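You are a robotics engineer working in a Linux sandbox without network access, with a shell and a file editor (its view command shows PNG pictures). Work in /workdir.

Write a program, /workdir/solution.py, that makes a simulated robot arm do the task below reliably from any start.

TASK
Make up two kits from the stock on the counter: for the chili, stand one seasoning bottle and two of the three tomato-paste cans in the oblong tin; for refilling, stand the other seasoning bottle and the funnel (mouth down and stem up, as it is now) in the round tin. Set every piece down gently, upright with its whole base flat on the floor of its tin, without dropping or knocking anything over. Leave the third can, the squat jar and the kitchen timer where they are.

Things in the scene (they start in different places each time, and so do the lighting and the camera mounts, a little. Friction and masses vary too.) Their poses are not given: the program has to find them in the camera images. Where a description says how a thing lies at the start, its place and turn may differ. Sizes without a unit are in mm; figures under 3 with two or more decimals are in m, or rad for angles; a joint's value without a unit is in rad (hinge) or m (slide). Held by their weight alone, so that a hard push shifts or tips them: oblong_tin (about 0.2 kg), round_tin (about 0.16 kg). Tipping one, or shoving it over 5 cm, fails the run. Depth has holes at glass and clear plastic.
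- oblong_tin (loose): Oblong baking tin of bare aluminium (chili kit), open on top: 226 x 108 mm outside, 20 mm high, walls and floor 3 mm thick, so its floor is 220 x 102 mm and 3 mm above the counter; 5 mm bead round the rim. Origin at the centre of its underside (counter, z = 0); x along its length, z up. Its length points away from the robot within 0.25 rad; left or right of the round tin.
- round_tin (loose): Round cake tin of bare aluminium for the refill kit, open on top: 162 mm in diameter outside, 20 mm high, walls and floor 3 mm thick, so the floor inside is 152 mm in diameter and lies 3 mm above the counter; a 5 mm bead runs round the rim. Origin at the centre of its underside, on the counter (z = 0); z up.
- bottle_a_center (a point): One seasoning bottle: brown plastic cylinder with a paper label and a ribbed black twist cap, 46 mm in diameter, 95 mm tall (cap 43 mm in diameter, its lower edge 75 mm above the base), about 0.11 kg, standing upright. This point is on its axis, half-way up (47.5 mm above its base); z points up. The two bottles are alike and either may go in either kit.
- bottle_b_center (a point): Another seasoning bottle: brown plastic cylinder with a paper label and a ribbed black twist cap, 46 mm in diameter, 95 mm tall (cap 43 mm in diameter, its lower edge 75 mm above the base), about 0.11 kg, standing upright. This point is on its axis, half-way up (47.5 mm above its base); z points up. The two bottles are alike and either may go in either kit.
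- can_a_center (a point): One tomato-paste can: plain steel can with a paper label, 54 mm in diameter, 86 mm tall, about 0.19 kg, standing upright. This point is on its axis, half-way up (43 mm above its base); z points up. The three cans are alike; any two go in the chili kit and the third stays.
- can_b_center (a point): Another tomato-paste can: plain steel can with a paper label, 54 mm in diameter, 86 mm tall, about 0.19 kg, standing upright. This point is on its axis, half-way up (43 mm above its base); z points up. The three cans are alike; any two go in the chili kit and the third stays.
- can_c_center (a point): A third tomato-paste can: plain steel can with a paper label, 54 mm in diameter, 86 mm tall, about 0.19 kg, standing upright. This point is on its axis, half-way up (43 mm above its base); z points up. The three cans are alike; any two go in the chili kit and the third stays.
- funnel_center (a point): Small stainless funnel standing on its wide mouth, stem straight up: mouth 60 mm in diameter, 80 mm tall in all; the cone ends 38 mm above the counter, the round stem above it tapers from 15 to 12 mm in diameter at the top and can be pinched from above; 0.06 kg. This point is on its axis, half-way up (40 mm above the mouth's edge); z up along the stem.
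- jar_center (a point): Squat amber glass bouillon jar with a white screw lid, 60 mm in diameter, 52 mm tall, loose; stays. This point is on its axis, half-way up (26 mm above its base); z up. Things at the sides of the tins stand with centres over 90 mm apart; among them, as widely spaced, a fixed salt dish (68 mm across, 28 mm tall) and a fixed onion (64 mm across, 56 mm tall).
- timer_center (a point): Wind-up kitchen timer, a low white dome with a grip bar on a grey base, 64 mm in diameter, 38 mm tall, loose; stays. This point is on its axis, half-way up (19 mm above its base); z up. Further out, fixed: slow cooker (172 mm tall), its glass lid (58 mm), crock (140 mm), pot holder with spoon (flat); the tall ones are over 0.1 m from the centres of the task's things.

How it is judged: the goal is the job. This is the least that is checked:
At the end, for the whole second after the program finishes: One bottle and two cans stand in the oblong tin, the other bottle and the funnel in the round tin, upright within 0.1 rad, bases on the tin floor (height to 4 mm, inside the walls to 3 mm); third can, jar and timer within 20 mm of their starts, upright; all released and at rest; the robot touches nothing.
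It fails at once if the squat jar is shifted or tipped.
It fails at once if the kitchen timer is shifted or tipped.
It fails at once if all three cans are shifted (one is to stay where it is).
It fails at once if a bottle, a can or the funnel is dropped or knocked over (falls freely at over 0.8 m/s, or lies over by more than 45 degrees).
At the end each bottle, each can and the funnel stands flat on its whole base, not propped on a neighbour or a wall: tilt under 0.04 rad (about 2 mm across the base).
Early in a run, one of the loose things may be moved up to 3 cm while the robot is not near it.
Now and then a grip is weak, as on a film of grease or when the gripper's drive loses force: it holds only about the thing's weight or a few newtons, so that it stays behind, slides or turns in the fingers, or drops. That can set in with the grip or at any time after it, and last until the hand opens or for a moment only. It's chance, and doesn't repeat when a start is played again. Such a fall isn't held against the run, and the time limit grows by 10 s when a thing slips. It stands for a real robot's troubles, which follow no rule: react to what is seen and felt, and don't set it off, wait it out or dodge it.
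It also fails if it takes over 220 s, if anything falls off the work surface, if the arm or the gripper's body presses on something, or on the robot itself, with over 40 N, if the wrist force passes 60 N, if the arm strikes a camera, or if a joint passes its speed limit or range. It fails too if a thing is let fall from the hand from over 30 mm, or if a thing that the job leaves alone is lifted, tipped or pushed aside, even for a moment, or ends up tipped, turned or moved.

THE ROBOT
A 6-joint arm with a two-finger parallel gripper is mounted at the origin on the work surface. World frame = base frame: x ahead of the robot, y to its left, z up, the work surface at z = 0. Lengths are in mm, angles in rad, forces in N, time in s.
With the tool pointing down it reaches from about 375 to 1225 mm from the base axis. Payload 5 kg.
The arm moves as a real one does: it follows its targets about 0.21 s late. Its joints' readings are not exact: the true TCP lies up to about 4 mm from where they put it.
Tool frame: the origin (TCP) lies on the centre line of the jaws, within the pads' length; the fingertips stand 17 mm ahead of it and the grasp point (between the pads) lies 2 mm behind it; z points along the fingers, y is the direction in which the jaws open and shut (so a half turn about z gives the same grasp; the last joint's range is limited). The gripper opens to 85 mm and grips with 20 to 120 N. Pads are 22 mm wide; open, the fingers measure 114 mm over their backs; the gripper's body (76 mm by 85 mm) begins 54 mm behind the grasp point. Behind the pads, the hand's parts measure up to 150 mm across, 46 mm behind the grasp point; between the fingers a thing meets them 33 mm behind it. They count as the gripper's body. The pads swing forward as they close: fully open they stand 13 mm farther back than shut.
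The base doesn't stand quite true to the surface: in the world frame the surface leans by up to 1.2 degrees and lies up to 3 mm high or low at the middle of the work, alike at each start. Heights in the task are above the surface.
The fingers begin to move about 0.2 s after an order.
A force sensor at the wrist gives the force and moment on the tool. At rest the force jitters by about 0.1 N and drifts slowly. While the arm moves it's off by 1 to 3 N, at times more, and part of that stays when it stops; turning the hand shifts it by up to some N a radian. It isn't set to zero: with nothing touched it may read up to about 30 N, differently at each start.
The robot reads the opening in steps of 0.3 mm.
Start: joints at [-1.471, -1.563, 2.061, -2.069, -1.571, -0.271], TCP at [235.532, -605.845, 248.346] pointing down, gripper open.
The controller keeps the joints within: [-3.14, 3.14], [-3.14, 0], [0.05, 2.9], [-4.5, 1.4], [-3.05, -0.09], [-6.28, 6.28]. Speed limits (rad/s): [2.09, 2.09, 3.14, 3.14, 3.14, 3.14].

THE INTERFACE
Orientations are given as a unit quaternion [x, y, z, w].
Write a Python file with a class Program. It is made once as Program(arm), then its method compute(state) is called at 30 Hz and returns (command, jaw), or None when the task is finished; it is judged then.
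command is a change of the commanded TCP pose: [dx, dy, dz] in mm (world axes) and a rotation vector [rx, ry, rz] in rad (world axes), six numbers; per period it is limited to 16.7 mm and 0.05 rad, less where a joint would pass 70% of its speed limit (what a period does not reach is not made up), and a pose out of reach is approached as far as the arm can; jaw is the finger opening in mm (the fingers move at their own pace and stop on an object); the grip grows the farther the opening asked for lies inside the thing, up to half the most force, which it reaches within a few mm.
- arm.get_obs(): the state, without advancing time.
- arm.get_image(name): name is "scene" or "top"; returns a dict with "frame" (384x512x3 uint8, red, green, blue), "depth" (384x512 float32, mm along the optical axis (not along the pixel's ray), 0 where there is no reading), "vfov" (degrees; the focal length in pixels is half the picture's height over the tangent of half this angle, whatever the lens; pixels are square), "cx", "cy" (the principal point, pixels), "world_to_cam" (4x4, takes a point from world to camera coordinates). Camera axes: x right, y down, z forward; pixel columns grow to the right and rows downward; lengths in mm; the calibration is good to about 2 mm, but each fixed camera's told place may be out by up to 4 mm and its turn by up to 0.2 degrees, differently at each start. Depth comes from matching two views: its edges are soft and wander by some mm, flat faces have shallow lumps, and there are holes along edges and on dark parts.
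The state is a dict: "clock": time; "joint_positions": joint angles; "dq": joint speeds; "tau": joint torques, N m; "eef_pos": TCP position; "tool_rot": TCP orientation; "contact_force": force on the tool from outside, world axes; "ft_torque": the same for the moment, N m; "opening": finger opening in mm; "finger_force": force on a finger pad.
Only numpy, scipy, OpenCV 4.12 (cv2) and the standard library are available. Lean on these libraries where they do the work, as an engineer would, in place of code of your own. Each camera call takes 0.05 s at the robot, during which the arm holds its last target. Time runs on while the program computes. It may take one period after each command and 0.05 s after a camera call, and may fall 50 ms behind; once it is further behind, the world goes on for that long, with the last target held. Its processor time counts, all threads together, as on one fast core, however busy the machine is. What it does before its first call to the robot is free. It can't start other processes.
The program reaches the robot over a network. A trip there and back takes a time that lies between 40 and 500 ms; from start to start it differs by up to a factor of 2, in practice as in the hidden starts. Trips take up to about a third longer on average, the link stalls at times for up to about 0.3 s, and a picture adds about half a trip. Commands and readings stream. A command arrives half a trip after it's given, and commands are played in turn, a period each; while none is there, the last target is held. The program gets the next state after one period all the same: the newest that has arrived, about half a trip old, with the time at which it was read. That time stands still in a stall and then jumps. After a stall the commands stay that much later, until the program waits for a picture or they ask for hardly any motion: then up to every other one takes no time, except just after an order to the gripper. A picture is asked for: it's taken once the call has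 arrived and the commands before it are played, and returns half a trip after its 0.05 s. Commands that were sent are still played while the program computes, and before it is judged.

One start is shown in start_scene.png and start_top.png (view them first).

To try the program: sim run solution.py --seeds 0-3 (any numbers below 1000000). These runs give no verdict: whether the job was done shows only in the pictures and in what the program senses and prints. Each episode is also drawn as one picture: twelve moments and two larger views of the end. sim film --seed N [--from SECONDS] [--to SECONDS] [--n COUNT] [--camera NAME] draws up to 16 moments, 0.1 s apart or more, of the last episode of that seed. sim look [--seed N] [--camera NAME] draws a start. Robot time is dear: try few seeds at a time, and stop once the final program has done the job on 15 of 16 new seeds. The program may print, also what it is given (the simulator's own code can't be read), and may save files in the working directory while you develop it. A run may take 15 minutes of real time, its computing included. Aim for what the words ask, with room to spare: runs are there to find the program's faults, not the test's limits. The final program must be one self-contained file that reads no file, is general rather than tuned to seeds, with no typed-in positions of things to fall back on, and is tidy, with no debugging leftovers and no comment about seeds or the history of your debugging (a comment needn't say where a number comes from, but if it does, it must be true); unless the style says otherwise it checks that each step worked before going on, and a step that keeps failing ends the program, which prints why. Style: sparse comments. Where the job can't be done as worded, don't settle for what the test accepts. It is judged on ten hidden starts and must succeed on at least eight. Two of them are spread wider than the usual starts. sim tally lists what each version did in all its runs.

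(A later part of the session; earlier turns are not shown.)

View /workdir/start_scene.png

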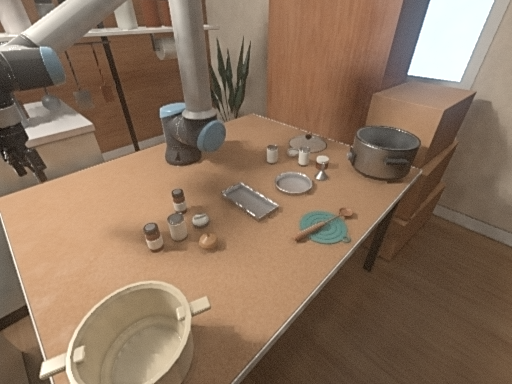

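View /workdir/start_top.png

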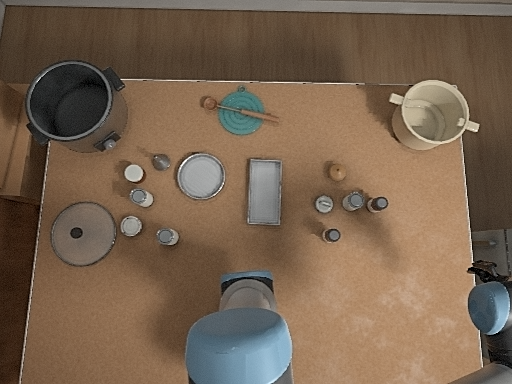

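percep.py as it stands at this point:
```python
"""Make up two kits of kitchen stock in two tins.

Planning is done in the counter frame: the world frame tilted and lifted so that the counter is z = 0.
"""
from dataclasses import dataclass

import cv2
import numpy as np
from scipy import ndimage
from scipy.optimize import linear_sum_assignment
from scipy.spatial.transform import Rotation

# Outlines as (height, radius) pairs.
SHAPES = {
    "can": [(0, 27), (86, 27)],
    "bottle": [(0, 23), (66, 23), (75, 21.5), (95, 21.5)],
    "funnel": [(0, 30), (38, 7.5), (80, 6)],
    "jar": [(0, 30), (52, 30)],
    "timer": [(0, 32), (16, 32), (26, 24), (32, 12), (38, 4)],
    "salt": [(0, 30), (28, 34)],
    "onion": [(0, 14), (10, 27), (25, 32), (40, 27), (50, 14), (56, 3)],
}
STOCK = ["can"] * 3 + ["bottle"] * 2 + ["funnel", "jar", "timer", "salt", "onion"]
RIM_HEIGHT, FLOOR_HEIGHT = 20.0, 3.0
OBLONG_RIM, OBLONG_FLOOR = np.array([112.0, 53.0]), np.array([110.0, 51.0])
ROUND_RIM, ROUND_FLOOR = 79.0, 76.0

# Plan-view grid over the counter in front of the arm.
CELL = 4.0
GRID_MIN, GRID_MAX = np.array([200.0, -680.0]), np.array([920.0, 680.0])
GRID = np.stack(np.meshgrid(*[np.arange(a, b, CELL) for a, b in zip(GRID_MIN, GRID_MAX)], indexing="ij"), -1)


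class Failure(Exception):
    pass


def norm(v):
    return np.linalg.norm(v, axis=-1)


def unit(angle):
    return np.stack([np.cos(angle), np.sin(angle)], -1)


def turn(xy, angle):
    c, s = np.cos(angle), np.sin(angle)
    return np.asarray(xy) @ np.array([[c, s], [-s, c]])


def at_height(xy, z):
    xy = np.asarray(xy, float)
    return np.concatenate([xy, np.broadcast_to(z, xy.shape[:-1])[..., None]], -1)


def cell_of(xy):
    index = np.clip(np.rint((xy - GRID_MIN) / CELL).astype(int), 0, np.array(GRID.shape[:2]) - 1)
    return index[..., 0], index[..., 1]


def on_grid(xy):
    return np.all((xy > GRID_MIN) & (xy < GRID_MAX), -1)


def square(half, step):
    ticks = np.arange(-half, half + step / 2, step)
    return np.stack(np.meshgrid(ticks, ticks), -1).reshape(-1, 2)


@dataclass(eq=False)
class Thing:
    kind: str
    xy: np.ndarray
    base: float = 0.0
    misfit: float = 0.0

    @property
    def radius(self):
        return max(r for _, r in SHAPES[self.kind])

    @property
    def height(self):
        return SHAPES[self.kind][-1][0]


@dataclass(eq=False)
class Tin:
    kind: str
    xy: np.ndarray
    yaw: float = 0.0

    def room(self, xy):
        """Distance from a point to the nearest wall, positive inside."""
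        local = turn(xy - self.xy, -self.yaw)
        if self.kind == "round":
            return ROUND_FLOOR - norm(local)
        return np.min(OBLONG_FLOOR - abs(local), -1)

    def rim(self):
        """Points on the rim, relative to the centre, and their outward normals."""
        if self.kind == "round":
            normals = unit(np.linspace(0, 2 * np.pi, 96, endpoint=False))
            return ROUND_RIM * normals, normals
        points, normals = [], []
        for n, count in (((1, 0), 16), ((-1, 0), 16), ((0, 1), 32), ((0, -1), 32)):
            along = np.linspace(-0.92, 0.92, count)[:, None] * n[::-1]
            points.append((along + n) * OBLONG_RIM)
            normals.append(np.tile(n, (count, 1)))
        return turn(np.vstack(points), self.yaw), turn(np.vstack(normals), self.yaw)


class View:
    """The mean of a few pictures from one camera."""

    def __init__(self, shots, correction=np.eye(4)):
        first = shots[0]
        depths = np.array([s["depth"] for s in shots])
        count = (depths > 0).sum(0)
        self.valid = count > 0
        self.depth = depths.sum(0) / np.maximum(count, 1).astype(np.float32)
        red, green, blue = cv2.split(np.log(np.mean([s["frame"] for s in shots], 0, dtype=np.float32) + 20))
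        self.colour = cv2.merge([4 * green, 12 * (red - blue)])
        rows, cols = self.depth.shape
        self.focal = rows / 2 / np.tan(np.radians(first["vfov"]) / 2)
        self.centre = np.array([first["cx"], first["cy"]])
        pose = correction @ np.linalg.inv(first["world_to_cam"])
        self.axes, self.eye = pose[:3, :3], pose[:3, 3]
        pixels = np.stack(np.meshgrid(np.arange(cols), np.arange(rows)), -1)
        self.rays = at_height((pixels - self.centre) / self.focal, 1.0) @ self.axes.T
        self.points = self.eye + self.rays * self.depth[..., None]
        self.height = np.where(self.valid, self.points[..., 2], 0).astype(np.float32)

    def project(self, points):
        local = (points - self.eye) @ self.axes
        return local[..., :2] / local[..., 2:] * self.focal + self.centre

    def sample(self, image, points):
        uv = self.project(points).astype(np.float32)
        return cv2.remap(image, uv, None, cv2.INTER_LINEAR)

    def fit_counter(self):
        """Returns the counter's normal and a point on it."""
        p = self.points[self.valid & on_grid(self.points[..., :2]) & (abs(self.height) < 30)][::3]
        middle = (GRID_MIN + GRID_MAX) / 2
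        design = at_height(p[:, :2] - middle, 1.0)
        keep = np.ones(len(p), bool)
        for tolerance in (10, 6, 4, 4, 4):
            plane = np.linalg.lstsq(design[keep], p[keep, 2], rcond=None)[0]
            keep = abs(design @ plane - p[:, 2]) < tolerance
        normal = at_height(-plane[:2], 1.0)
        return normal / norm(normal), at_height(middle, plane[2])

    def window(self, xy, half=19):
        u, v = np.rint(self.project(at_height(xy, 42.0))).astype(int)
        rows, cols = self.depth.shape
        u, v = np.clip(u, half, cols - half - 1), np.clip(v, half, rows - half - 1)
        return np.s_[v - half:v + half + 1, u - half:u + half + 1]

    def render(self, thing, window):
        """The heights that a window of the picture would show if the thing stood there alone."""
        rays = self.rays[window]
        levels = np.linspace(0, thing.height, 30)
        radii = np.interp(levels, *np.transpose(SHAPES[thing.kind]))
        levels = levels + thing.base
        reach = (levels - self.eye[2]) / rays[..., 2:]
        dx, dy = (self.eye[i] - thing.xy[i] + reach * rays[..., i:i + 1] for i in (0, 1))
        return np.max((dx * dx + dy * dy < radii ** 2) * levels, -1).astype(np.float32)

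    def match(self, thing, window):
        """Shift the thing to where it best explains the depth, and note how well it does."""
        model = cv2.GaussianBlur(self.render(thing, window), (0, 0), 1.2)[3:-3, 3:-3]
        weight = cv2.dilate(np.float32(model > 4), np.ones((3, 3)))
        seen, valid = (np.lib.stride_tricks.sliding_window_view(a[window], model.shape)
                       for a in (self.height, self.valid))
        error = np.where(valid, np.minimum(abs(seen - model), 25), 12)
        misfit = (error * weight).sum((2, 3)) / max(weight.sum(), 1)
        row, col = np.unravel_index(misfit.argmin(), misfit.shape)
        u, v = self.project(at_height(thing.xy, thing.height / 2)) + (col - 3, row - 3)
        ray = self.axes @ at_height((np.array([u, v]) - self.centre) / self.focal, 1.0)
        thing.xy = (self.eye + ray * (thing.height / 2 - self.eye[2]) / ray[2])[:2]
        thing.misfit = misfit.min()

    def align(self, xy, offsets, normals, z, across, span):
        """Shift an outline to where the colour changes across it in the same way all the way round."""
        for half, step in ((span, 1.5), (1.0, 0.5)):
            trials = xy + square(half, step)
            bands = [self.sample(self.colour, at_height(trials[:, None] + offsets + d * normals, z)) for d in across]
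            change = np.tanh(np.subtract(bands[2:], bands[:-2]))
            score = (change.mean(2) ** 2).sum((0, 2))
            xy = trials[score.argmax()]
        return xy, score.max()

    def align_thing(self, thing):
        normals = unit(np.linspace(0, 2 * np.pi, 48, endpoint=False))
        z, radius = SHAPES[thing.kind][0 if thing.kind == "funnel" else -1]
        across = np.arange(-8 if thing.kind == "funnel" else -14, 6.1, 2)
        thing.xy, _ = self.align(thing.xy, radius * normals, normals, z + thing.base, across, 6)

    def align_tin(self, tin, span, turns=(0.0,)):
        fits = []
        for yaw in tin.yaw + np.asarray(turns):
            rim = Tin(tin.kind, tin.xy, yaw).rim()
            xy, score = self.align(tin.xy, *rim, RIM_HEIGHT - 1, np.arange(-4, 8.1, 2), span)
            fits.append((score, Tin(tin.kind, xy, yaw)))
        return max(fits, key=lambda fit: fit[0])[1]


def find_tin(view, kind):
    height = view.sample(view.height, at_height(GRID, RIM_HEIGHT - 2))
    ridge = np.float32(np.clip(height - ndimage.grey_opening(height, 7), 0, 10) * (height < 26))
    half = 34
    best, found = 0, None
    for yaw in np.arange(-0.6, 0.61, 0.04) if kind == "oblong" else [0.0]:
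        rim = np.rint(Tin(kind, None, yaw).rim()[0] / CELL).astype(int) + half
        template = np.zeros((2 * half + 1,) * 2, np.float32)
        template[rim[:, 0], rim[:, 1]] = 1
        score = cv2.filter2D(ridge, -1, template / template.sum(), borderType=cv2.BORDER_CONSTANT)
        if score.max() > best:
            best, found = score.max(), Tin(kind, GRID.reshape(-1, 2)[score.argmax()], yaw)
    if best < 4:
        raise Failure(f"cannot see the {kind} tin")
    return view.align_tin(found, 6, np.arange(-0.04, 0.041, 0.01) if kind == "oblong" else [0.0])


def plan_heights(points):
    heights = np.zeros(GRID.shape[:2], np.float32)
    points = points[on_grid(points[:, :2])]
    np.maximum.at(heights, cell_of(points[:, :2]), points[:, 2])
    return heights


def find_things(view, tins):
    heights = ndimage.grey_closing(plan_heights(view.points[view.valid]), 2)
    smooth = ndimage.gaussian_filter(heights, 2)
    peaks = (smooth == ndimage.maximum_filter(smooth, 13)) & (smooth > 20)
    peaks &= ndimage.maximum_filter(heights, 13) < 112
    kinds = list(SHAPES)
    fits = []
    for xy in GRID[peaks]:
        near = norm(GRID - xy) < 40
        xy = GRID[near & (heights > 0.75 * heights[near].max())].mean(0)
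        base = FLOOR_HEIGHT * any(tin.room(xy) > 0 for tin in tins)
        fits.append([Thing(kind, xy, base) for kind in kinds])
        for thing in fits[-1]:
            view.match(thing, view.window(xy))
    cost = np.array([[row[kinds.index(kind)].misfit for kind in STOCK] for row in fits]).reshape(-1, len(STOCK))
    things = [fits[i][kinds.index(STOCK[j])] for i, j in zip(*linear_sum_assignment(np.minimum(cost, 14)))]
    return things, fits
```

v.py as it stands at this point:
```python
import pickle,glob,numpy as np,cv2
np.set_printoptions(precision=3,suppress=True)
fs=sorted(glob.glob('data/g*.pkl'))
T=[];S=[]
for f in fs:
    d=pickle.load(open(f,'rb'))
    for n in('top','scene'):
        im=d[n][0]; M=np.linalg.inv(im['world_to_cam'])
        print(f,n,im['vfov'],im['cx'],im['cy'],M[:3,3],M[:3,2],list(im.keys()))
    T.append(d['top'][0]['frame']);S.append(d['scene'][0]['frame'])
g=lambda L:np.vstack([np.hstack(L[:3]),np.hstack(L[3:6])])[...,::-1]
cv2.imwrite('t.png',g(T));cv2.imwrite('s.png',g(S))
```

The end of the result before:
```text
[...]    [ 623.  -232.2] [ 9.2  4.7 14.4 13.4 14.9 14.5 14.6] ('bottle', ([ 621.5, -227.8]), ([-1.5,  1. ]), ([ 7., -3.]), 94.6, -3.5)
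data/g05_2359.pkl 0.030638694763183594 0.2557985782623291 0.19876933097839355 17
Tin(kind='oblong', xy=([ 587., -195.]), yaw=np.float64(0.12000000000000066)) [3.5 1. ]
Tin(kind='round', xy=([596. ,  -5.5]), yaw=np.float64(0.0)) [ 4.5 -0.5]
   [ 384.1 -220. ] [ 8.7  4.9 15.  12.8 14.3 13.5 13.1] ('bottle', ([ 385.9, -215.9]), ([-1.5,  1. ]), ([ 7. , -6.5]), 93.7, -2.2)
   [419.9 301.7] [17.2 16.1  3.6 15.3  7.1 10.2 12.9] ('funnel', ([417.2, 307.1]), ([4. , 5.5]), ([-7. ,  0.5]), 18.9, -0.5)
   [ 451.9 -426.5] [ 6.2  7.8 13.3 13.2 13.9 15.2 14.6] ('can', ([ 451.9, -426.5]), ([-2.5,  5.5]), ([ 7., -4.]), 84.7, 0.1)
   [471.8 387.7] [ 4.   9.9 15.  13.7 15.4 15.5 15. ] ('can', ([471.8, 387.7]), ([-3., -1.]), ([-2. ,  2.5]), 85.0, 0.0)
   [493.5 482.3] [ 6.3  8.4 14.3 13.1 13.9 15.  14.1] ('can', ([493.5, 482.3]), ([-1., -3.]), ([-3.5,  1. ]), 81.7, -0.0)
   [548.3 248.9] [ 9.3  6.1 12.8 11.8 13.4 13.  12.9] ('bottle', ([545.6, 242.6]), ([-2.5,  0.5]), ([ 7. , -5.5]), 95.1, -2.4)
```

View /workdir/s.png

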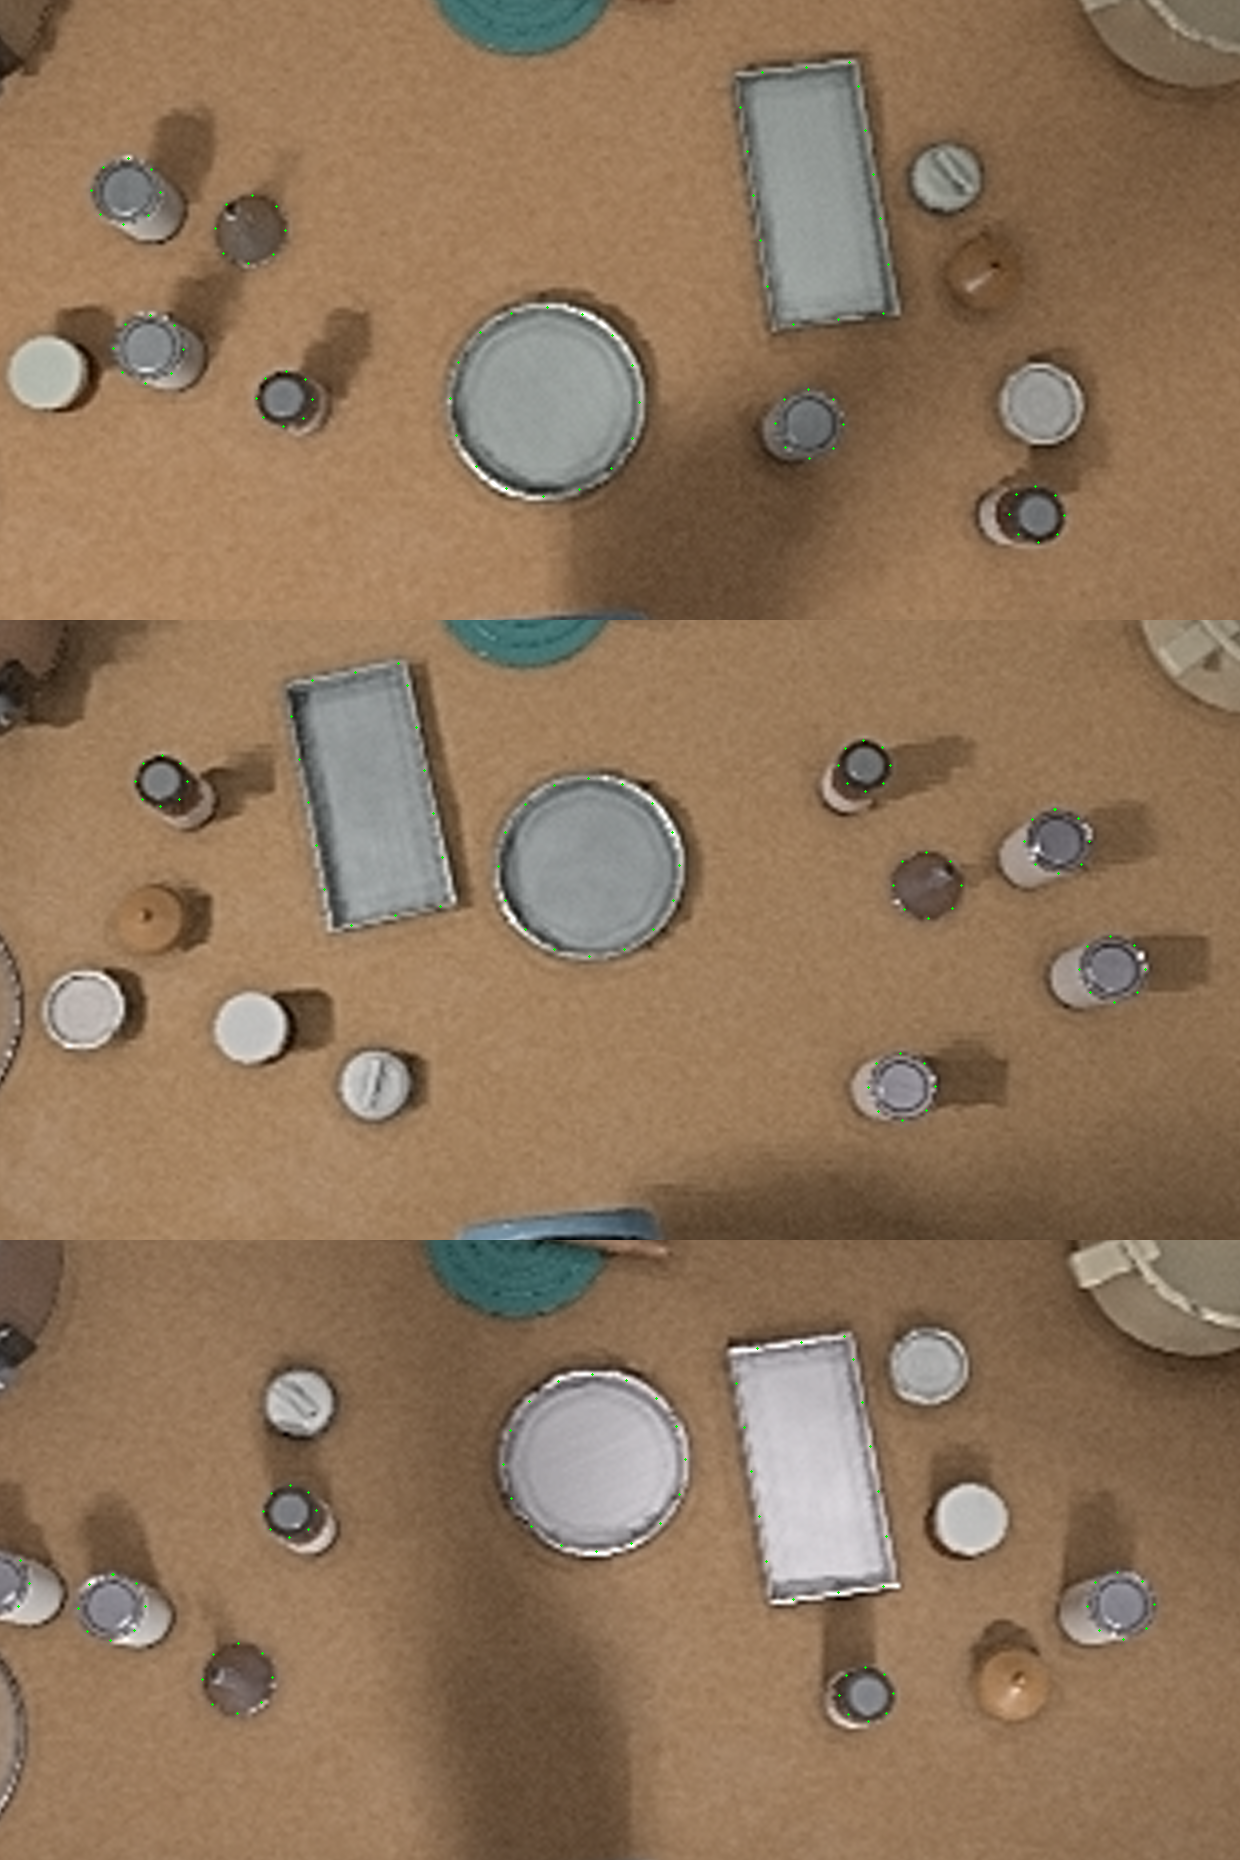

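```bash
cd /workdir; python3 - <<'E'
s=open('percep.py').read()
s=s[:s.index('def find_things')]
s=s.replace("np.array([200.0, -680.0])","np.array([120.0, -680.0])")
s+='''def find_things(view, tins):
    heights = ndimage.grey_closing(plan_heights(view.points[view.valid]), 2)
    smooth = ndimage.gaussian_filter(heights, 2)
    peaks = (smooth == ndimage.maximum_filter(smooth, 13)) & (smooth > 20)
    peaks &= ndimage.maximum_filter(heights, 13) < 112
    fits = []
    for xy in GRID[peaks]:
        near = norm(GRID - xy) < 34
        top = np.sort(heights[near])[-8]
        xy = GRID[near & (heights > 0.75 * top)].mean(0)
        base = FLOOR_HEIGHT * any(tin.room(xy) > 0 for tin in tins)
        fits.append({kind: Thing(kind, xy, base) for kind in SHAPES})
        for thing in fits[-1].values():
            view.match(thing, view.window(xy))
            if thing.kind != "funnel":
                thing.misfit += 0.3 * abs(top - base - thing.height)
    cost = np.array([[fit[kind].misfit for kind in STOCK] for fit in fits]).reshape(-1, len(STOCK))
    pairs = zip(*linear_sum_assignment(np.minimum(cost, 12)))
    things = [fits[i][STOCK[j]] for i, j in pairs if cost[i, j] < 12]
    for thing in things:
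        if thing.kind in GRIP_HEIGHT:
            view.align_thing(thing)
    return things


def calibrate(shots):
    """Level each camera on the counter and split the difference between the two.

    Returns the counter frame's pose in the world, and a correction for each camera.
    """
    views = {name: View(pictures) for name, pictures in shots.items()}
    planes = {name: view.fit_counter() for name, view in views.items()}
    normal, middle = np.mean(list(planes.values()), 0)
    tilt = Rotation.align_vectors([normal], [[0, 0, 1]])[0]
    origin = middle - tilt.apply(at_height(middle[:2], 0.0))
    corrections = {}
    for name, view in views.items():
        normal, middle = planes[name]
        level = Rotation.align_vectors([[0, 0, 1]], [normal])[0].as_matrix()
        eye = at_height(tilt.inv().apply(view.eye - origin)[:2], (view.eye - middle) @ normal)
        corrections[name] = np.eye(4)
        corrections[name][:3] = np.c_[level, eye - level @ view.eye]
    return tilt, origin, corrections


class Scene:
    """What stands where, from one look with the arm out of the way."""

    def __init__(self, views):
        self.views = views
        top = views["top"]
        self.tins = {kind: find_tin(top, kind) for kind in KITS}
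        self.things = find_things(top, self.tins.values())
        known = np.zeros_like(top.valid)
        for thing in self.things:
            window = top.window(thing.xy)
            known[window] |= top.render(thing, window) > 0
        labels, _ = ndimage.label(top.height > 25)
        known |= np.isin(labels, np.unique(labels[top.height > 250]))
        known = ndimage.binary_dilation(known, iterations=4)
        glass = ndimage.binary_opening(~top.valid, iterations=3) & ~known
        glass_xy = top.eye[:2] - top.rays[glass][:, :2] * top.eye[2] / top.rays[glass][:, 2:]
        points = np.vstack([top.points[top.valid & ~known], at_height(glass_xy, 45.0)])
        self.clutter = ndimage.grey_closing(plan_heights(points), 2)

    def heights(self, without):
        heights = self.clutter.copy()
        for thing in self.things:
            if thing is not without:
                heights[norm(GRID - thing.xy) < thing.radius] = thing.base + thing.height
        return heights

    def vanished(self, view, name, mover):
        """How many pixels of things other than the mover have gone from where they were."""
        before = self.views[name]
        xy = before.points[..., :2]
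        watched = np.zeros_like(view.valid)
        for thing in self.things:
            if thing is not mover:
                watched |= norm(xy - thing.xy) < thing.radius
        gone = watched & view.valid & before.valid & (before.height < 110) & (view.height < before.height - 12)
        for tin in self.tins.values():
            rim = abs(tin.room(xy)) < 8
            gone |= rim & view.valid & (before.height > 11) & (view.height < before.height - 8)
        labels, count = ndimage.label(gone)
        return np.bincount(labels[gone], minlength=1).max()

    def slots(self):
        return [(tin, kind, tin.xy + offset * unit(tin.yaw))
                for tin in self.tins.values() for kind, offset in KITS[tin.kind]]

    def jobs(self):
        """The slots still to fill and the things not yet in a slot."""
        empty, loose = [], list(self.things)
        for tin, kind, xy in self.slots():
            there = [t for t in loose if t.kind == kind and norm(t.xy - xy) < 14 and tin.room(t.xy) > t.radius + 2]
            if there:
                loose.remove(there[0])
            else:
                empty.append((tin, kind, xy))
        return empty, loose

    def roomiest(self, thing, tin, slot):
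        """The spot near a slot that is farthest from walls and neighbours, and the gap it leaves."""
        spots = slot + square(6, 1)
        others = [t for t in self.things if t is not thing]
        others += [Thing(kind, xy) for _, kind, xy in self.jobs()[0] if norm(xy - slot) > 1]
        gaps = np.min([tin.room(spots)] + [norm(spots - t.xy) - t.radius for t in others], 0) - thing.radius
        best = np.argmax(gaps - 0.2 * norm(spots - slot))
        return spots[best], gaps[best]

    def hand_yaw(self, thing, xy, opening, preferred):
        """The direction for the jaws that keeps the open hand clear of its surroundings, and that clearance."""
        heights = self.heights(thing)
        yaws = preferred + np.linspace(-np.pi / 2, np.pi / 2, 37)
        clear = np.full(len(yaws), 25.0)
        for z, half in ((-25, (opening / 2 + 22, 16)), (38, (75, 40))):
            distance = ndimage.distance_transform_edt(heights < GRIP_HEIGHT[thing.kind] + z) * CELL
            outline = square(1, 0.25) * half
            clear = np.minimum(clear, [distance[cell_of(xy + turn(outline, yaw))].min() for yaw in yaws])
        best = np.argmax(clear - 4 * abs(yaws - preferred))
        return yaws[best], clear[best]

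    def route(self, thing, goal):
        """A low way to carry a thing, round its neighbours if possible: legs as (end, height), and a cost."""
        heights = self.heights(thing)
        needed = np.where(norm(GRID) < min(370, norm(goal) - 10, norm(thing.xy) - 10), 1e4, CARRY_HEIGHT)
        for level in (32, 44, 60, 90, 102, 180):
            blocked = (heights > CARRY_HEIGHT - 14) & (heights <= level) if level < 180 else heights > 102
            if blocked.any():
                gap = ndimage.distance_transform_edt(~blocked) * CELL - thing.radius
                margin = np.full(gap.shape, 22.0)
                for end in (thing.xy, goal):
                    margin = np.minimum(margin, max(gap[cell_of(end)] - 3, 6) + 0.15 * norm(GRID - end))
                needed[(gap < margin) & (needed < level + 14)] = level + 14
        vias = GRID[::3, ::3].reshape(-1, 2)
        vias = vias[norm(vias - thing.xy) + norm(vias - goal) < norm(goal - thing.xy) + 300]
        vias = np.vstack([thing.xy, vias])
        cost = np.where(np.arange(len(vias)) > 0, 120.0, 0.0)
        levels = []
        for end in (thing.xy, goal):
            line = end + np.linspace(0, 1, 100)[:, None, None] * (vias - end)
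            levels.append(needed[cell_of(line)].max(0))
            cost += (norm(vias - end) + 40) * (1 + (levels[-1] - CARRY_HEIGHT) / 12)
        best = cost.argmin()
        legs = [(vias[best], levels[0][best]), (goal, levels[1][best])]
        return legs[best == 0:], cost[best]


class Hand:
    """Moves the tool in the counter frame. Each motion is a generator that yields once a period."""

    def __init__(self, state, tilt, origin):
        self.state, self.tilt, self.origin = state, tilt, origin
        self.sent = np.array(state["eef_pos"]), Rotation.from_quat(state["tool_rot"])
        self.pos = self.measured()
        jaw_axis = (tilt.inv() * self.sent[1]).apply([0, 1, 0])
        self.yaw = np.arctan2(jaw_axis[1], jaw_axis[0])
        self.home = self.pos.copy(), self.yaw
        self.jaw = 85.0

    def measured(self):
        return self.tilt.inv().apply(self.state["eef_pos"] - self.origin)

    def command(self):
        pos = self.tilt.apply(self.pos) + self.origin
        rot = self.tilt * Rotation.from_euler("xz", [np.pi, self.yaw + np.pi / 2])
        step = np.r_[pos - self.sent[0], (rot * self.sent[1].inv()).as_rotvec()]
        self.sent = pos, rot
        return step, self.jaw

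    def wait(self, seconds):
        for _ in range(round(seconds * RATE)):
            yield

    def settle(self):
        for _ in range(3 * RATE):
            yield
            if norm(self.measured() - self.pos) < 1.0 and abs(self.state["dq"]).max() < 0.01:
                return
        raise Failure(f"the arm did not reach {self.pos.round()}")

    def glide(self, goal, yaw=None, speed=250, accel=700, swing=False):
        """Move in a straight line, or on an arc round the base if swing is set."""
        start, first_yaw = self.pos.copy(), self.yaw
        yaw = first_yaw if yaw is None else yaw
        radii = norm(start[:2]), norm(goal[:2])
        angles = np.arctan2(start[1], start[0]), np.arctan2(goal[1], goal[0])
        length = norm(goal - start)
        seconds = max(1.5 * length / speed, np.sqrt(6 * length / accel), 1.5 * abs(yaw - first_yaw) / 1.2,
                      1.5 * abs(angles[1] - angles[0]) / 1.1, 0.1)
        for t in np.linspace(0, 1, int(seconds * RATE) + 2)[1:]:
            s = t * t * (3 - 2 * t)
            self.pos, self.yaw = start + s * (goal - start), first_yaw + s * (yaw - first_yaw)
            if swing:
                self.pos[:2] = np.interp(s, (0, 1), radii) * unit(np.interp(s, (0, 1), angles))
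            yield

    def go_to_height(self, z, **pace):
        yield from self.glide(at_height(self.pos[:2], z), **pace)

    def travel(self, goal, yaw):
        if self.pos[2] < TRAVEL_HEIGHT - 1:
            yield from self.go_to_height(TRAVEL_HEIGHT, speed=350, accel=1200)
        yield from self.glide(goal, yaw, speed=600, accel=1200, swing=True)
        yield from self.settle()

    def mean_force(self, periods=6):
        forces = []
        for _ in range(periods):
            yield
            forces.append(self.state["contact_force"])
        return np.mean(forces, 0)

    def feel_down(self, lowest, lead, limit):
        """Descend, never far ahead of the last reading, until something pushes back. Returns whether it did."""
        rest = yield from self.mean_force()
        while self.measured()[2] > lowest + 0.7:
            if (self.state["contact_force"] - rest)[2] > limit:
                self.pos[2] = self.measured()[2]
                return True
            self.pos[2] = max(min(self.pos[2], self.measured()[2] - lead), self.pos[2] - lead / 12, lowest)
            yield
        return False


class Program:
    def __init__(self, arm):
        self.arm = arm
        self.hand = None
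        self.bias = np.zeros(2)
        self.steps = self.run()

    def compute(self, state):
        if self.hand:
            self.hand.state = state
        try:
            next(self.steps)
        except StopIteration:
            return None
        except Failure as failure:
            print(f"Stopped: {failure}")
            return None
        return self.hand.command()

    def shoot(self, name, count):
        return [self.arm.get_image(name) for _ in range(count)]

    def look(self):
        yield from self.hand.travel(*self.hand.home)
        return Scene({name: View(self.shoot(name, count), self.corrections[name]) for name, count in SHOTS.items()})

    def changed(self, scene, mover):
        gone = [scene.vanished(View(self.shoot(name, 1), self.corrections[name]), name, mover) for name in SHOTS]
        self.note("gone", gone)
        return max(gone) > 1000

    def note(self, *a):
        print(round(self.hand.state["clock"], 1), *a)

    def run(self):
        shots = {name: self.shoot(name, count) for name, count in SHOTS.items()}
        tilt, origin, self.corrections = calibrate(shots)
        self.hand = Hand(self.arm.get_obs(), tilt, origin)
        scene = Scene({name: View(shots[name], self.corrections[name]) for name in SHOTS})
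        self.bias = np.mean([scene.views["scene"].align_tin(t, 12).xy - t.xy for t in scene.tins.values()], 0) / 2
        self.note("bias", self.bias, origin)
        cans = [t for t in scene.things if t.kind == "can"]
        spare = max(cans, key=lambda t: scene.route(t, scene.tins["oblong"].xy)[1])
        for _ in range(9):
            spare = min((t for t in scene.things if t.kind == "can"), key=lambda t: norm(t.xy - spare.xy))
            empty, loose = scene.jobs()
            if not empty:
                print("Both kits are made up.")
                return
            options = [(t, tin, xy) for tin, kind, xy in empty for t in loose if t.kind == kind and t is not spare]
            thing, tin, slot = min(options, key=lambda o: norm(o[0].xy - o[2]) + 2000 * (o[0].kind == "funnel"))
            goal = yield from self.transfer(scene, thing, tin, slot)
            old = scene
            scene = yield from self.look()
            placed = min(scene.things, key=lambda t: norm(t.xy - goal))
            self.note("placed", placed.kind, placed.xy - goal, "moved", [(t.kind, round(min(norm(t.xy - u.xy) for u in old.things))) for t in scene.things if min(norm(t.xy - u.xy) for u in old.things) > 4 and t is not placed], [(scene.tins[k].xy - old.tins[k].xy) for k in KITS])

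    def transfer(self, scene, thing, tin, slot):
        hand = self.hand
        goal, gap = scene.roomiest(thing, tin, slot)
        legs, cost = scene.route(thing, goal)
        grip_z, width = GRIP_HEIGHT[thing.kind], GRIP_WIDTH[thing.kind]
        wide, release = min(width + 40, 85), width + 18
        yaw, clear = scene.hand_yaw(thing, thing.xy, wide, np.pi / 2)
        end_yaw, end_clear = scene.hand_yaw(thing, goal, release, yaw)
        self.note(thing.kind, thing.xy, goal, gap, legs, "yaw", yaw, clear, end_yaw, end_clear, hand.home)
        hand.jaw = wide
        yield from hand.travel(at_height(thing.xy + self.bias, TRAVEL_HEIGHT), yaw)
        yield from hand.go_to_height(thing.height + 45)
        self.changed(scene, None)
        yield from hand.go_to_height(thing.base + grip_z, speed=80)
        yield from hand.settle()
        self.note("close")
        hand.jaw = width + 22
        while hand.state["finger_force"] < 22 and hand.jaw > max(width - 12, 0):
            hand.jaw -= 0.5 if hand.jaw > width + 4 else 0.12
            yield
        yield from hand.wait(0.8)
        self.note("held", hand.jaw, hand.state["opening"], hand.state["finger_force"])
        for xy, height in legs:
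            if abs(hand.pos[2] - grip_z - height) > 1:
                yield from hand.go_to_height(grip_z + height, speed=120, accel=400)
                yield from hand.wait(0.15)
            yield from hand.glide(at_height(xy + self.bias, grip_z + height), end_yaw, speed=200, accel=400)
            yield from hand.wait(0.15)
        yield from hand.settle()
        self.changed(scene, thing)
        yield from hand.go_to_height(grip_z + FLOOR_HEIGHT + 7, speed=60)
        yield from hand.settle()
        self.note("feel")
        touched = yield from hand.feel_down(grip_z + FLOOR_HEIGHT - 8, 1.5, 4)
        self.note("touched", touched, hand.pos[2] - grip_z - FLOOR_HEIGHT)
        yield from hand.wait(1.0)
        while hand.jaw < release:
            hand.jaw += 1
            yield
        yield from hand.wait(0.8)
        yield from hand.go_to_height(thing.height + 35, speed=120)
        return goal
'''
s=s.replace('''# Plan-view''','''# Each kit's slots along its tin, and how each kind of thing is held.
KITS = {"oblong": [("can", 66), ("bottle", 0), ("can", -66)], "round": [("bottle", 38), ("funnel", -31)]}
GRIP_HEIGHT = {"can": 68.0, "bottle": 79.0, "funnel": 64.0}
GRIP_WIDTH = {"can": 54.0, "bottle": 44.0, "funnel": 14.0}
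CARRY_HEIGHT, TRAVEL_HEIGHT = 40.0, 205.0
SHOTS = {"top": 2, "scene": 1}
RATE = 30

# Plan-view''')
s=s.replace("self.yaw = np.arctan2(jaw_axis[1], jaw_axis[0])","self.yaw = np.arctan2(jaw_axis[1], jaw_axis[0]) % (2 * np.pi)")
open('solution.py','w').write(s)
E
cat > tail.py <<'E'


import pickle, os, time
np.set_printoptions(precision=1, suppress=True, linewidth=200)
_P = Program
class _Arm:
    def __init__(s, arm, log): s.arm, s.log = arm, log
    def get_obs(s): return s.arm.get_obs()
    def get_image(s, n):
        im = s.arm.get_image(n); s.log['img'].append((s.arm.get_obs()['clock'], n, im)); return im
class Program(_P):
    def __init__(s, arm):
        s.log = {'img': [], 'st': []}
        s.fn = '/workdir/data/r%d_%d.pkl' % (time.time(), os.getpid()); print(s.fn)
        super().__init__(_Arm(arm, s.log))
    def compute(s, st):
        try: r = super().compute(st)
        except Exception:
            pickle.dump(s.log, open(s.fn, 'wb')); raise
        h = s.hand
        if h: s.log['st'].append(np.r_[st['clock'], h.pos, h.measured(), h.yaw, h.jaw, st['opening'], st['finger_force'], st['contact_force'], st['ft_torque'], st['joint_positions']])
        if h:
            with open(s.fn + '.st', 'ab') as f: f.write(s.log['st'][-1].tobytes())
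        if r is None: pickle.dump(s.log, open(s.fn, 'wb'))
        return r
E
cat > off.py <<'E'
import pickle,glob,time
from solution import *
np.set_printoptions(precision=1,suppress=True,linewidth=200)
for f in sorted(glob.glob('data/g*.pkl')):
    d=pickle.load(open(f,'rb'));sh={n:d[n][:c] for n,c in SHOTS.items()}
    t0=time.time();tilt,o,C=calibrate(sh);sc=Scene({n:View(sh[n],C[n]) for n in sh});print(f,time.time()-t0,[(t.kind,round(float(t.misfit),1)) for t in sc.things])
    h=Hand(d['state'],tilt,o);print(h.yaw,h.command())
    for tin,k,xy in sc.jobs()[0][::2]:
        for t in sc.things:
            if t.kind==k:
                t0=time.time();g=sc.roomiest(t,tin,xy);print('  ',k,t.xy,g,sc.route(t,g[0]),sc.hand_yaw(t,t.xy,85,1.57),round(time.time()-t0,2))
    print(sc.vanished(View(d['top'][3:],C['top']),'top',None),sc.vanished(View(d['scene'][3:],C['scene']),'scene',None))
E
python3 off.py | sed 's/array//g;s/np.float64//g'
```

```text
data/g00_871.pkl 0.6546764373779297 [('funnel', 2.7), ('timer', 4.0), ('can', 6.4), ('bottle', 5.1), ('bottle', 5.0), ('salt', 6.7), ('onion', 6.8), ('can', 6.7), ('can', 5.1), ('jar', 5.4)]
3.5123676672038036 (([ 0.,  0.,  0.,  0., -0., -0.]), 85.0)
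Traceback (most recent call last):
  File "/workdir/off.py", line 11, in <module>
    t0=time.time();g=sc.roomiest(t,tin,xy);print('  ',k,t.xy,g,sc.route(t,g[0]),sc.hand_yaw(t,t.xy,85,1.57),round(time.time()-t0,2))
                                                               ~~~~~~~~^^^^^^^^
  File "/workdir/solution.py", line 386, in route
    return legs[best == 0:], cost[best]
           ~~~~^^^^^^^^^^^^
TypeError: slice indices must be integers or None or have an __index__ method
```

```bash
cd /workdir; sed -i 's/legs\[best == 0:\]/legs[1:] if best == 0 else legs/; s/wide, np.pi \/ 2)/wide, tin.yaw + 1.5 * np.pi)/' solution.py; python3 off.py | sed 's/array//g;s/np.float64//g'
```

```text
data/g00_871.pkl 0.7584388256072998 [('funnel', 2.7), ('timer', 4.0), ('can', 6.4), ('bottle', 5.1), ('bottle', 5.0), ('salt', 6.7), ('onion', 6.8), ('can', 6.7), ('can', 5.1), ('jar', 5.4)]
3.5123676672038036 (([ 0.,  0.,  0.,  0., -0., -0.]), 85.0)
   can [ 430.3 -331. ] (([488.5,  63.2]), (15.999999999999972)) ([(([ 624., -176.]), (40.0)), (([488.5,  63.2]), (40.0))], (723.0181962121403)) ((1.3082006122008507), (25.0)) 0.12
   can [ 518.3 -155.9] (([488.5,  63.2]), (15.999999999999972)) ([(([488.5,  63.2]), (40.0))], (301.1116384858474)) ((1.57), (25.0)) 0.11
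   can [ 569.8 -338.7] (([488.5,  63.2]), (15.999999999999972)) ([(([ 600., -140.]), (40.0)), (([488.5,  63.2]), (40.0))], (632.7613103988509)) ((1.57), (25.0)) 0.13
   can [ 430.3 -331. ] (([356.5,  65.8]), (15.999999999999972)) ([(([ 648., -152.]), (40.0)), (([356.5,  65.8]), (40.0))], (845.7571686391786)) ((1.3082006122008507), (25.0)) 0.12
   can [ 518.3 -155.9] (([356.5,  65.8]), (15.999999999999972)) ([(([356.5,  65.8]), (40.0))], (354.4784941858803)) ((1.57), (25.0)) 0.11
   can [ 569.8 -338.7] (([356.5,  65.8]), (15.999999999999972)) ([(([ 612., -128.]), (40.0)), (([356.5,  65.8]), (40.0))], (735.5797893267805)) ((1.57), (25.0)) 0.11
   funnel [407.9 217. ] (([ 650.5, -195.5]), (15.0)) ([(([ 650.5, -195.5]), (40.0))], (558.5284187285686)) ((1.57), (25.0)) 0.12
7 1
data/g01_874.pkl 0.7860002517700195 [('timer', 3.6), ('salt', 6.0), ('bottle', 7.1), ('onion', 8.9), ('jar', 4.1), ('can', 4.3), ('funnel', 3.7), ('can', 5.0), ('bottle', 6.4), ('can', 8.2)]
3.512397820389881 (([ 0.,  0.,  0.,  0., -0., -0.]), 85.0)
   can [ 528.  -428.6] (([524.9,  51.7]), (15.999999999999943)) ([(([ 684., -272.]), (40.0)), (([524.9,  51.7]), (40.0))], (781.6957581508259)) ((1.57), (25.0)) 0.12
   can [580.8 224.6] (([524.9,  51.7]), (15.999999999999943)) ([(([552., 172.]), (40.0)), (([524.9,  51.7]), (40.0))], (383.32939491664786)) ((1.0464012244017011), (25.0)) 0.1
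   can [627.7 144.8] (([524.9,  51.7]), (15.999999999999943)) ([(([524.9,  51.7]), (40.0))], (218.67452137414924)) ((1.2209341496011341), (25.0)) 0.1
   can [ 528.  -428.6] (([395.1,  75.3]), (16.0)) ([(([ 696., -260.]), (40.0)), (([395.1,  75.3]), (40.0))], (888.562163405914)) ((1.57), (25.0)) 0.11
   can [580.8 224.6] (([395.1,  75.3]), (16.0)) ([(([395.1,  75.3]), (40.0))], (318.3222094676588)) ((1.0464012244017011), (25.0)) 0.1
   can [627.7 144.8] (([395.1,  75.3]), (16.0)) ([(([395.1,  75.3]), (40.0))], (322.80717094706336)) ((1.2209341496011341), (25.0)) 0.1
   funnel [570.7 332.8] (([ 616.5, -100.5]), (15.0)) ([(([744., 208.]), (40.0)), (([ 616.5, -100.5]), (40.0))], (747.3110024702448)) ((1.0464012244017011), (25.0)) 0.1
44 1
data/g02_872.pkl 0.7122385501861572 [('can', 4.9), ('can', 6.2), ('bottle', 5.3), ('salt', 4.7), ('funnel', 3.4), ('bottle', 5.2), ('onion', 7.8), ('jar', 5.7), ('can', 6.2), ('timer', 4.2)]
3.512407041492448 (([ 0.,  0., -0.,  0., -0., -0.]), 85.0)
   can [285.4 351.8] (([ 643.4, -122.1]), (16.000000000000014)) ([(([ 643.4, -122.1]), (40.0))], (673.9080845033344)) ((1.57), (25.0)) 0.13
   can [ 382.1 -227. ] (([ 643.4, -122.1]), (16.000000000000014)) ([(([ 643.4, -122.1]), (40.0))], (361.66809322555474)) ((1.57), (25.0)) 0.12
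   can [613.6 288.4] (([ 643.4, -122.1]), (16.000000000000014)) ([(([ 643.4, -122.1]), (40.0))], (491.58124786394364)) ((1.57), (25.0)) 0.12
   can [285.4 351.8] (([ 512.6, -104.9]), (16.000000000000014)) ([(([ 512.6, -104.9]), (40.0))], (590.1085960748006)) ((1.57), (25.0)) 0.13
   can [ 382.1 -227. ] (([ 512.6, -104.9]), (16.000000000000014)) ([(([ 512.6, -104.9]), (40.0))], (258.6850194455514)) ((1.57), (25.0)) 0.1
   can [613.6 288.4] (([ 512.6, -104.9]), (16.000000000000014)) ([(([ 512.6, -104.9]), (40.0))], (486.151868239676)) ((1.57), (25.0)) 0.11
   funnel [488.  509.9] (([477.5, 157.5]), (15.0)) ([(([420., 340.]), (116.0)), (([477.5, 157.5]), (40.0))], (1986.7423159498037)) ((1.4827335374002835), (25.0)) 0.11
6 1
data/g03_873.pkl 0.4948258399963379 [('bottle', 6.4), ('can', 4.9), ('bottle', 6.1), ('salt', 6.0), ('jar', 5.2), ('can', 6.8), ('onion', 10.6), ('funnel', 4.4), ('can', 5.3), ('timer', 4.1)]
3.5123479403486413 (([ 0., -0.,  0.,  0., -0., -0.]), 85.0)
   can [ 409.4 -174.1] (([ 679.9, -185.3]), (16.000000000000057)) ([(([ 679.9, -185.3]), (40.0))], (350.642572455193)) ((1.57), (25.0)) 0.07
   can [460.  346.3] (([ 679.9, -185.3]), (16.000000000000057)) ([(([ 679.9, -185.3]), (40.0))], (655.2454247667092)) ((0.8718682992022683), (25.0)) 0.1
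   can [586.2 372.7] (([ 679.9, -185.3]), (16.000000000000057)) ([(([660., 352.]), (40.0)), (([ 679.9, -185.3]), (40.0))], (814.3305060656453)) ((2.5299310885968813), (25.0)) 0.08
   can [ 409.4 -174.1] (([ 549.1, -203.7]), (16.000000000000057)) ([(([ 549.1, -203.7]), (40.0))], (222.79819543129474)) ((1.57), (25.0)) 0.07
   can [460.  346.3] (([ 549.1, -203.7]), (16.000000000000057)) ([(([504., 232.]), (40.0)), (([ 549.1, -203.7]), (40.0))], (760.5035098784108)) ((0.8718682992022683), (25.0)) 0.08
   can [586.2 372.7] (([ 549.1, -203.7]), (16.000000000000057)) ([(([672., 352.]), (40.0)), (([ 549.1, -203.7]), (40.0))], (857.4135326891808)) ((2.5299310885968813), (25.0)) 0.11
   funnel [574.8 291.5] (([399.5,  34.5]), (15.0)) ([(([399.5,  34.5]), (40.0))], (391.0684383065984)) ((2.3553981633974486), (25.0)) 0.09
4 1
data/g04_2362.pkl 0.7427880764007568 [('can', 6.4), ('timer', 4.1), ('jar', 5.5), ('salt', 6.1), ('can', 5.4), ('onion', 4.5), ('funnel', 4.9), ('can', 4.4), ('bottle', 5.9), ('bottle', 5.2)]
3.5124350459368396 (([-0.,  0., -0.,  0., -0., -0.]), 85.0)
   can [ 358.2 -249.8] (([683.1, 211.3]), (16.445717797006097)) ([(([683.1, 211.3]), (40.0))], (644.0477750597418)) ((1.57), (25.0)) 0.12
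   can [ 452.2 -426. ] (([683.1, 211.3]), (16.445717797006097)) ([(([ 456., -284.]), (40.0)), (([683.1, 211.3]), (40.0))], (886.9185292156058)) ((1.57), (25.0)) 0.11
   can [ 558.8 -386.9] (([683.1, 211.3]), (16.445717797006097)) ([(([ 696., -260.]), (40.0)), (([683.1, 211.3]), (40.0))], (858.3640550916643)) ((0.9591347618019848), (25.0)) 0.1
   can [ 358.2 -249.8] (([553.9, 179.7]), (16.445717797006097)) ([(([553.9, 179.7]), (40.0))], (552.0825745597708)) ((1.57), (25.0)) 0.08
   can [ 452.2 -426. ] (([553.9, 179.7]), (16.445717797006097)) ([(([ 456., -296.]), (40.0)), (([553.9, 179.7]), (40.0))], (815.8202069162057)) ((1.57), (25.0)) 0.1
   can [ 558.8 -386.9] (([553.9, 179.7]), (16.445717797006097)) ([(([ 720., -248.]), (40.0)), (([553.9, 179.7]), (40.0))], (871.6687232224826)) ((0.9591347618019848), (25.0)) 0.09
   funnel [ 536.9 -299.1] (([521.,   1.]), (15.0)) ([(([521.,   1.]), (40.0))], (380.49705617398433)) ((2.704464013796314), (25.0)) 0.08
29 6
data/g05_2359.pkl 0.5345335006713867 [('bottle', 4.9), ('onion', 7.3), ('funnel', 3.5), ('can', 6.4), ('can', 4.6), ('can', 6.8), ('jar', 4.7), ('bottle', 6.3), ('timer', 4.0), ('salt', 5.9)]
3.5123870139271673 (([ 0.,  0.,  0.,  0., -0., -0.]), 85.0)
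   can [ 451.9 -426.7] (([ 653. , -187.1]), (15.999999999999957)) ([(([ 432., -272.]), (116.0)), (([ 653. , -187.1]), (40.0))], (1834.2756685897416)) ((1.3082006122008507), (25.0)) 0.08
   can [471.9 387.6] (([ 653. , -187.1]), (15.999999999999957)) ([(([756., 316.]), (40.0)), (([ 653. , -187.1]), (40.0))], (1006.4746984168531)) ((2.0935987755982985), (25.0)) 0.12
   can [493.3 482.3] (([ 653. , -187.1]), (15.999999999999957)) ([(([756., 280.]), (40.0)), (([ 653. , -187.1]), (40.0))], (1009.8714840449749)) ((0.6100689114031188), (25.0)) 0.14
   can [ 451.9 -426.7] (([ 522. , -202.9]), (15.999999999999957)) ([(([ 456., -284.]), (116.0)), (([ 522. , -202.9]), (40.0))], (1605.0805664131021)) ((1.3082006122008507), (25.0)) 0.1
   can [471.9 387.6] (([ 522. , -202.9]), (15.999999999999957)) ([(([300., 388.]), (40.0)), (([ 522. , -202.9]), (40.0))], (1003.1572836491446)) ((2.0935987755982985), (25.0)) 0.14
   can [493.3 482.3] (([ 522. , -202.9]), (15.999999999999957)) ([(([288., 388.]), (40.0)), (([ 522. , -202.9]), (40.0))], (1061.4673001215879)) ((0.6100689114031188), (25.0)) 0.13
   funnel [417.5 306.9] (([565.5,  -5.5]), (15.0)) ([(([565.5,  -5.5]), (40.0))], (425.6607240281426)) ((1.8317993877991494), (25.0)) 0.11
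15 2
```

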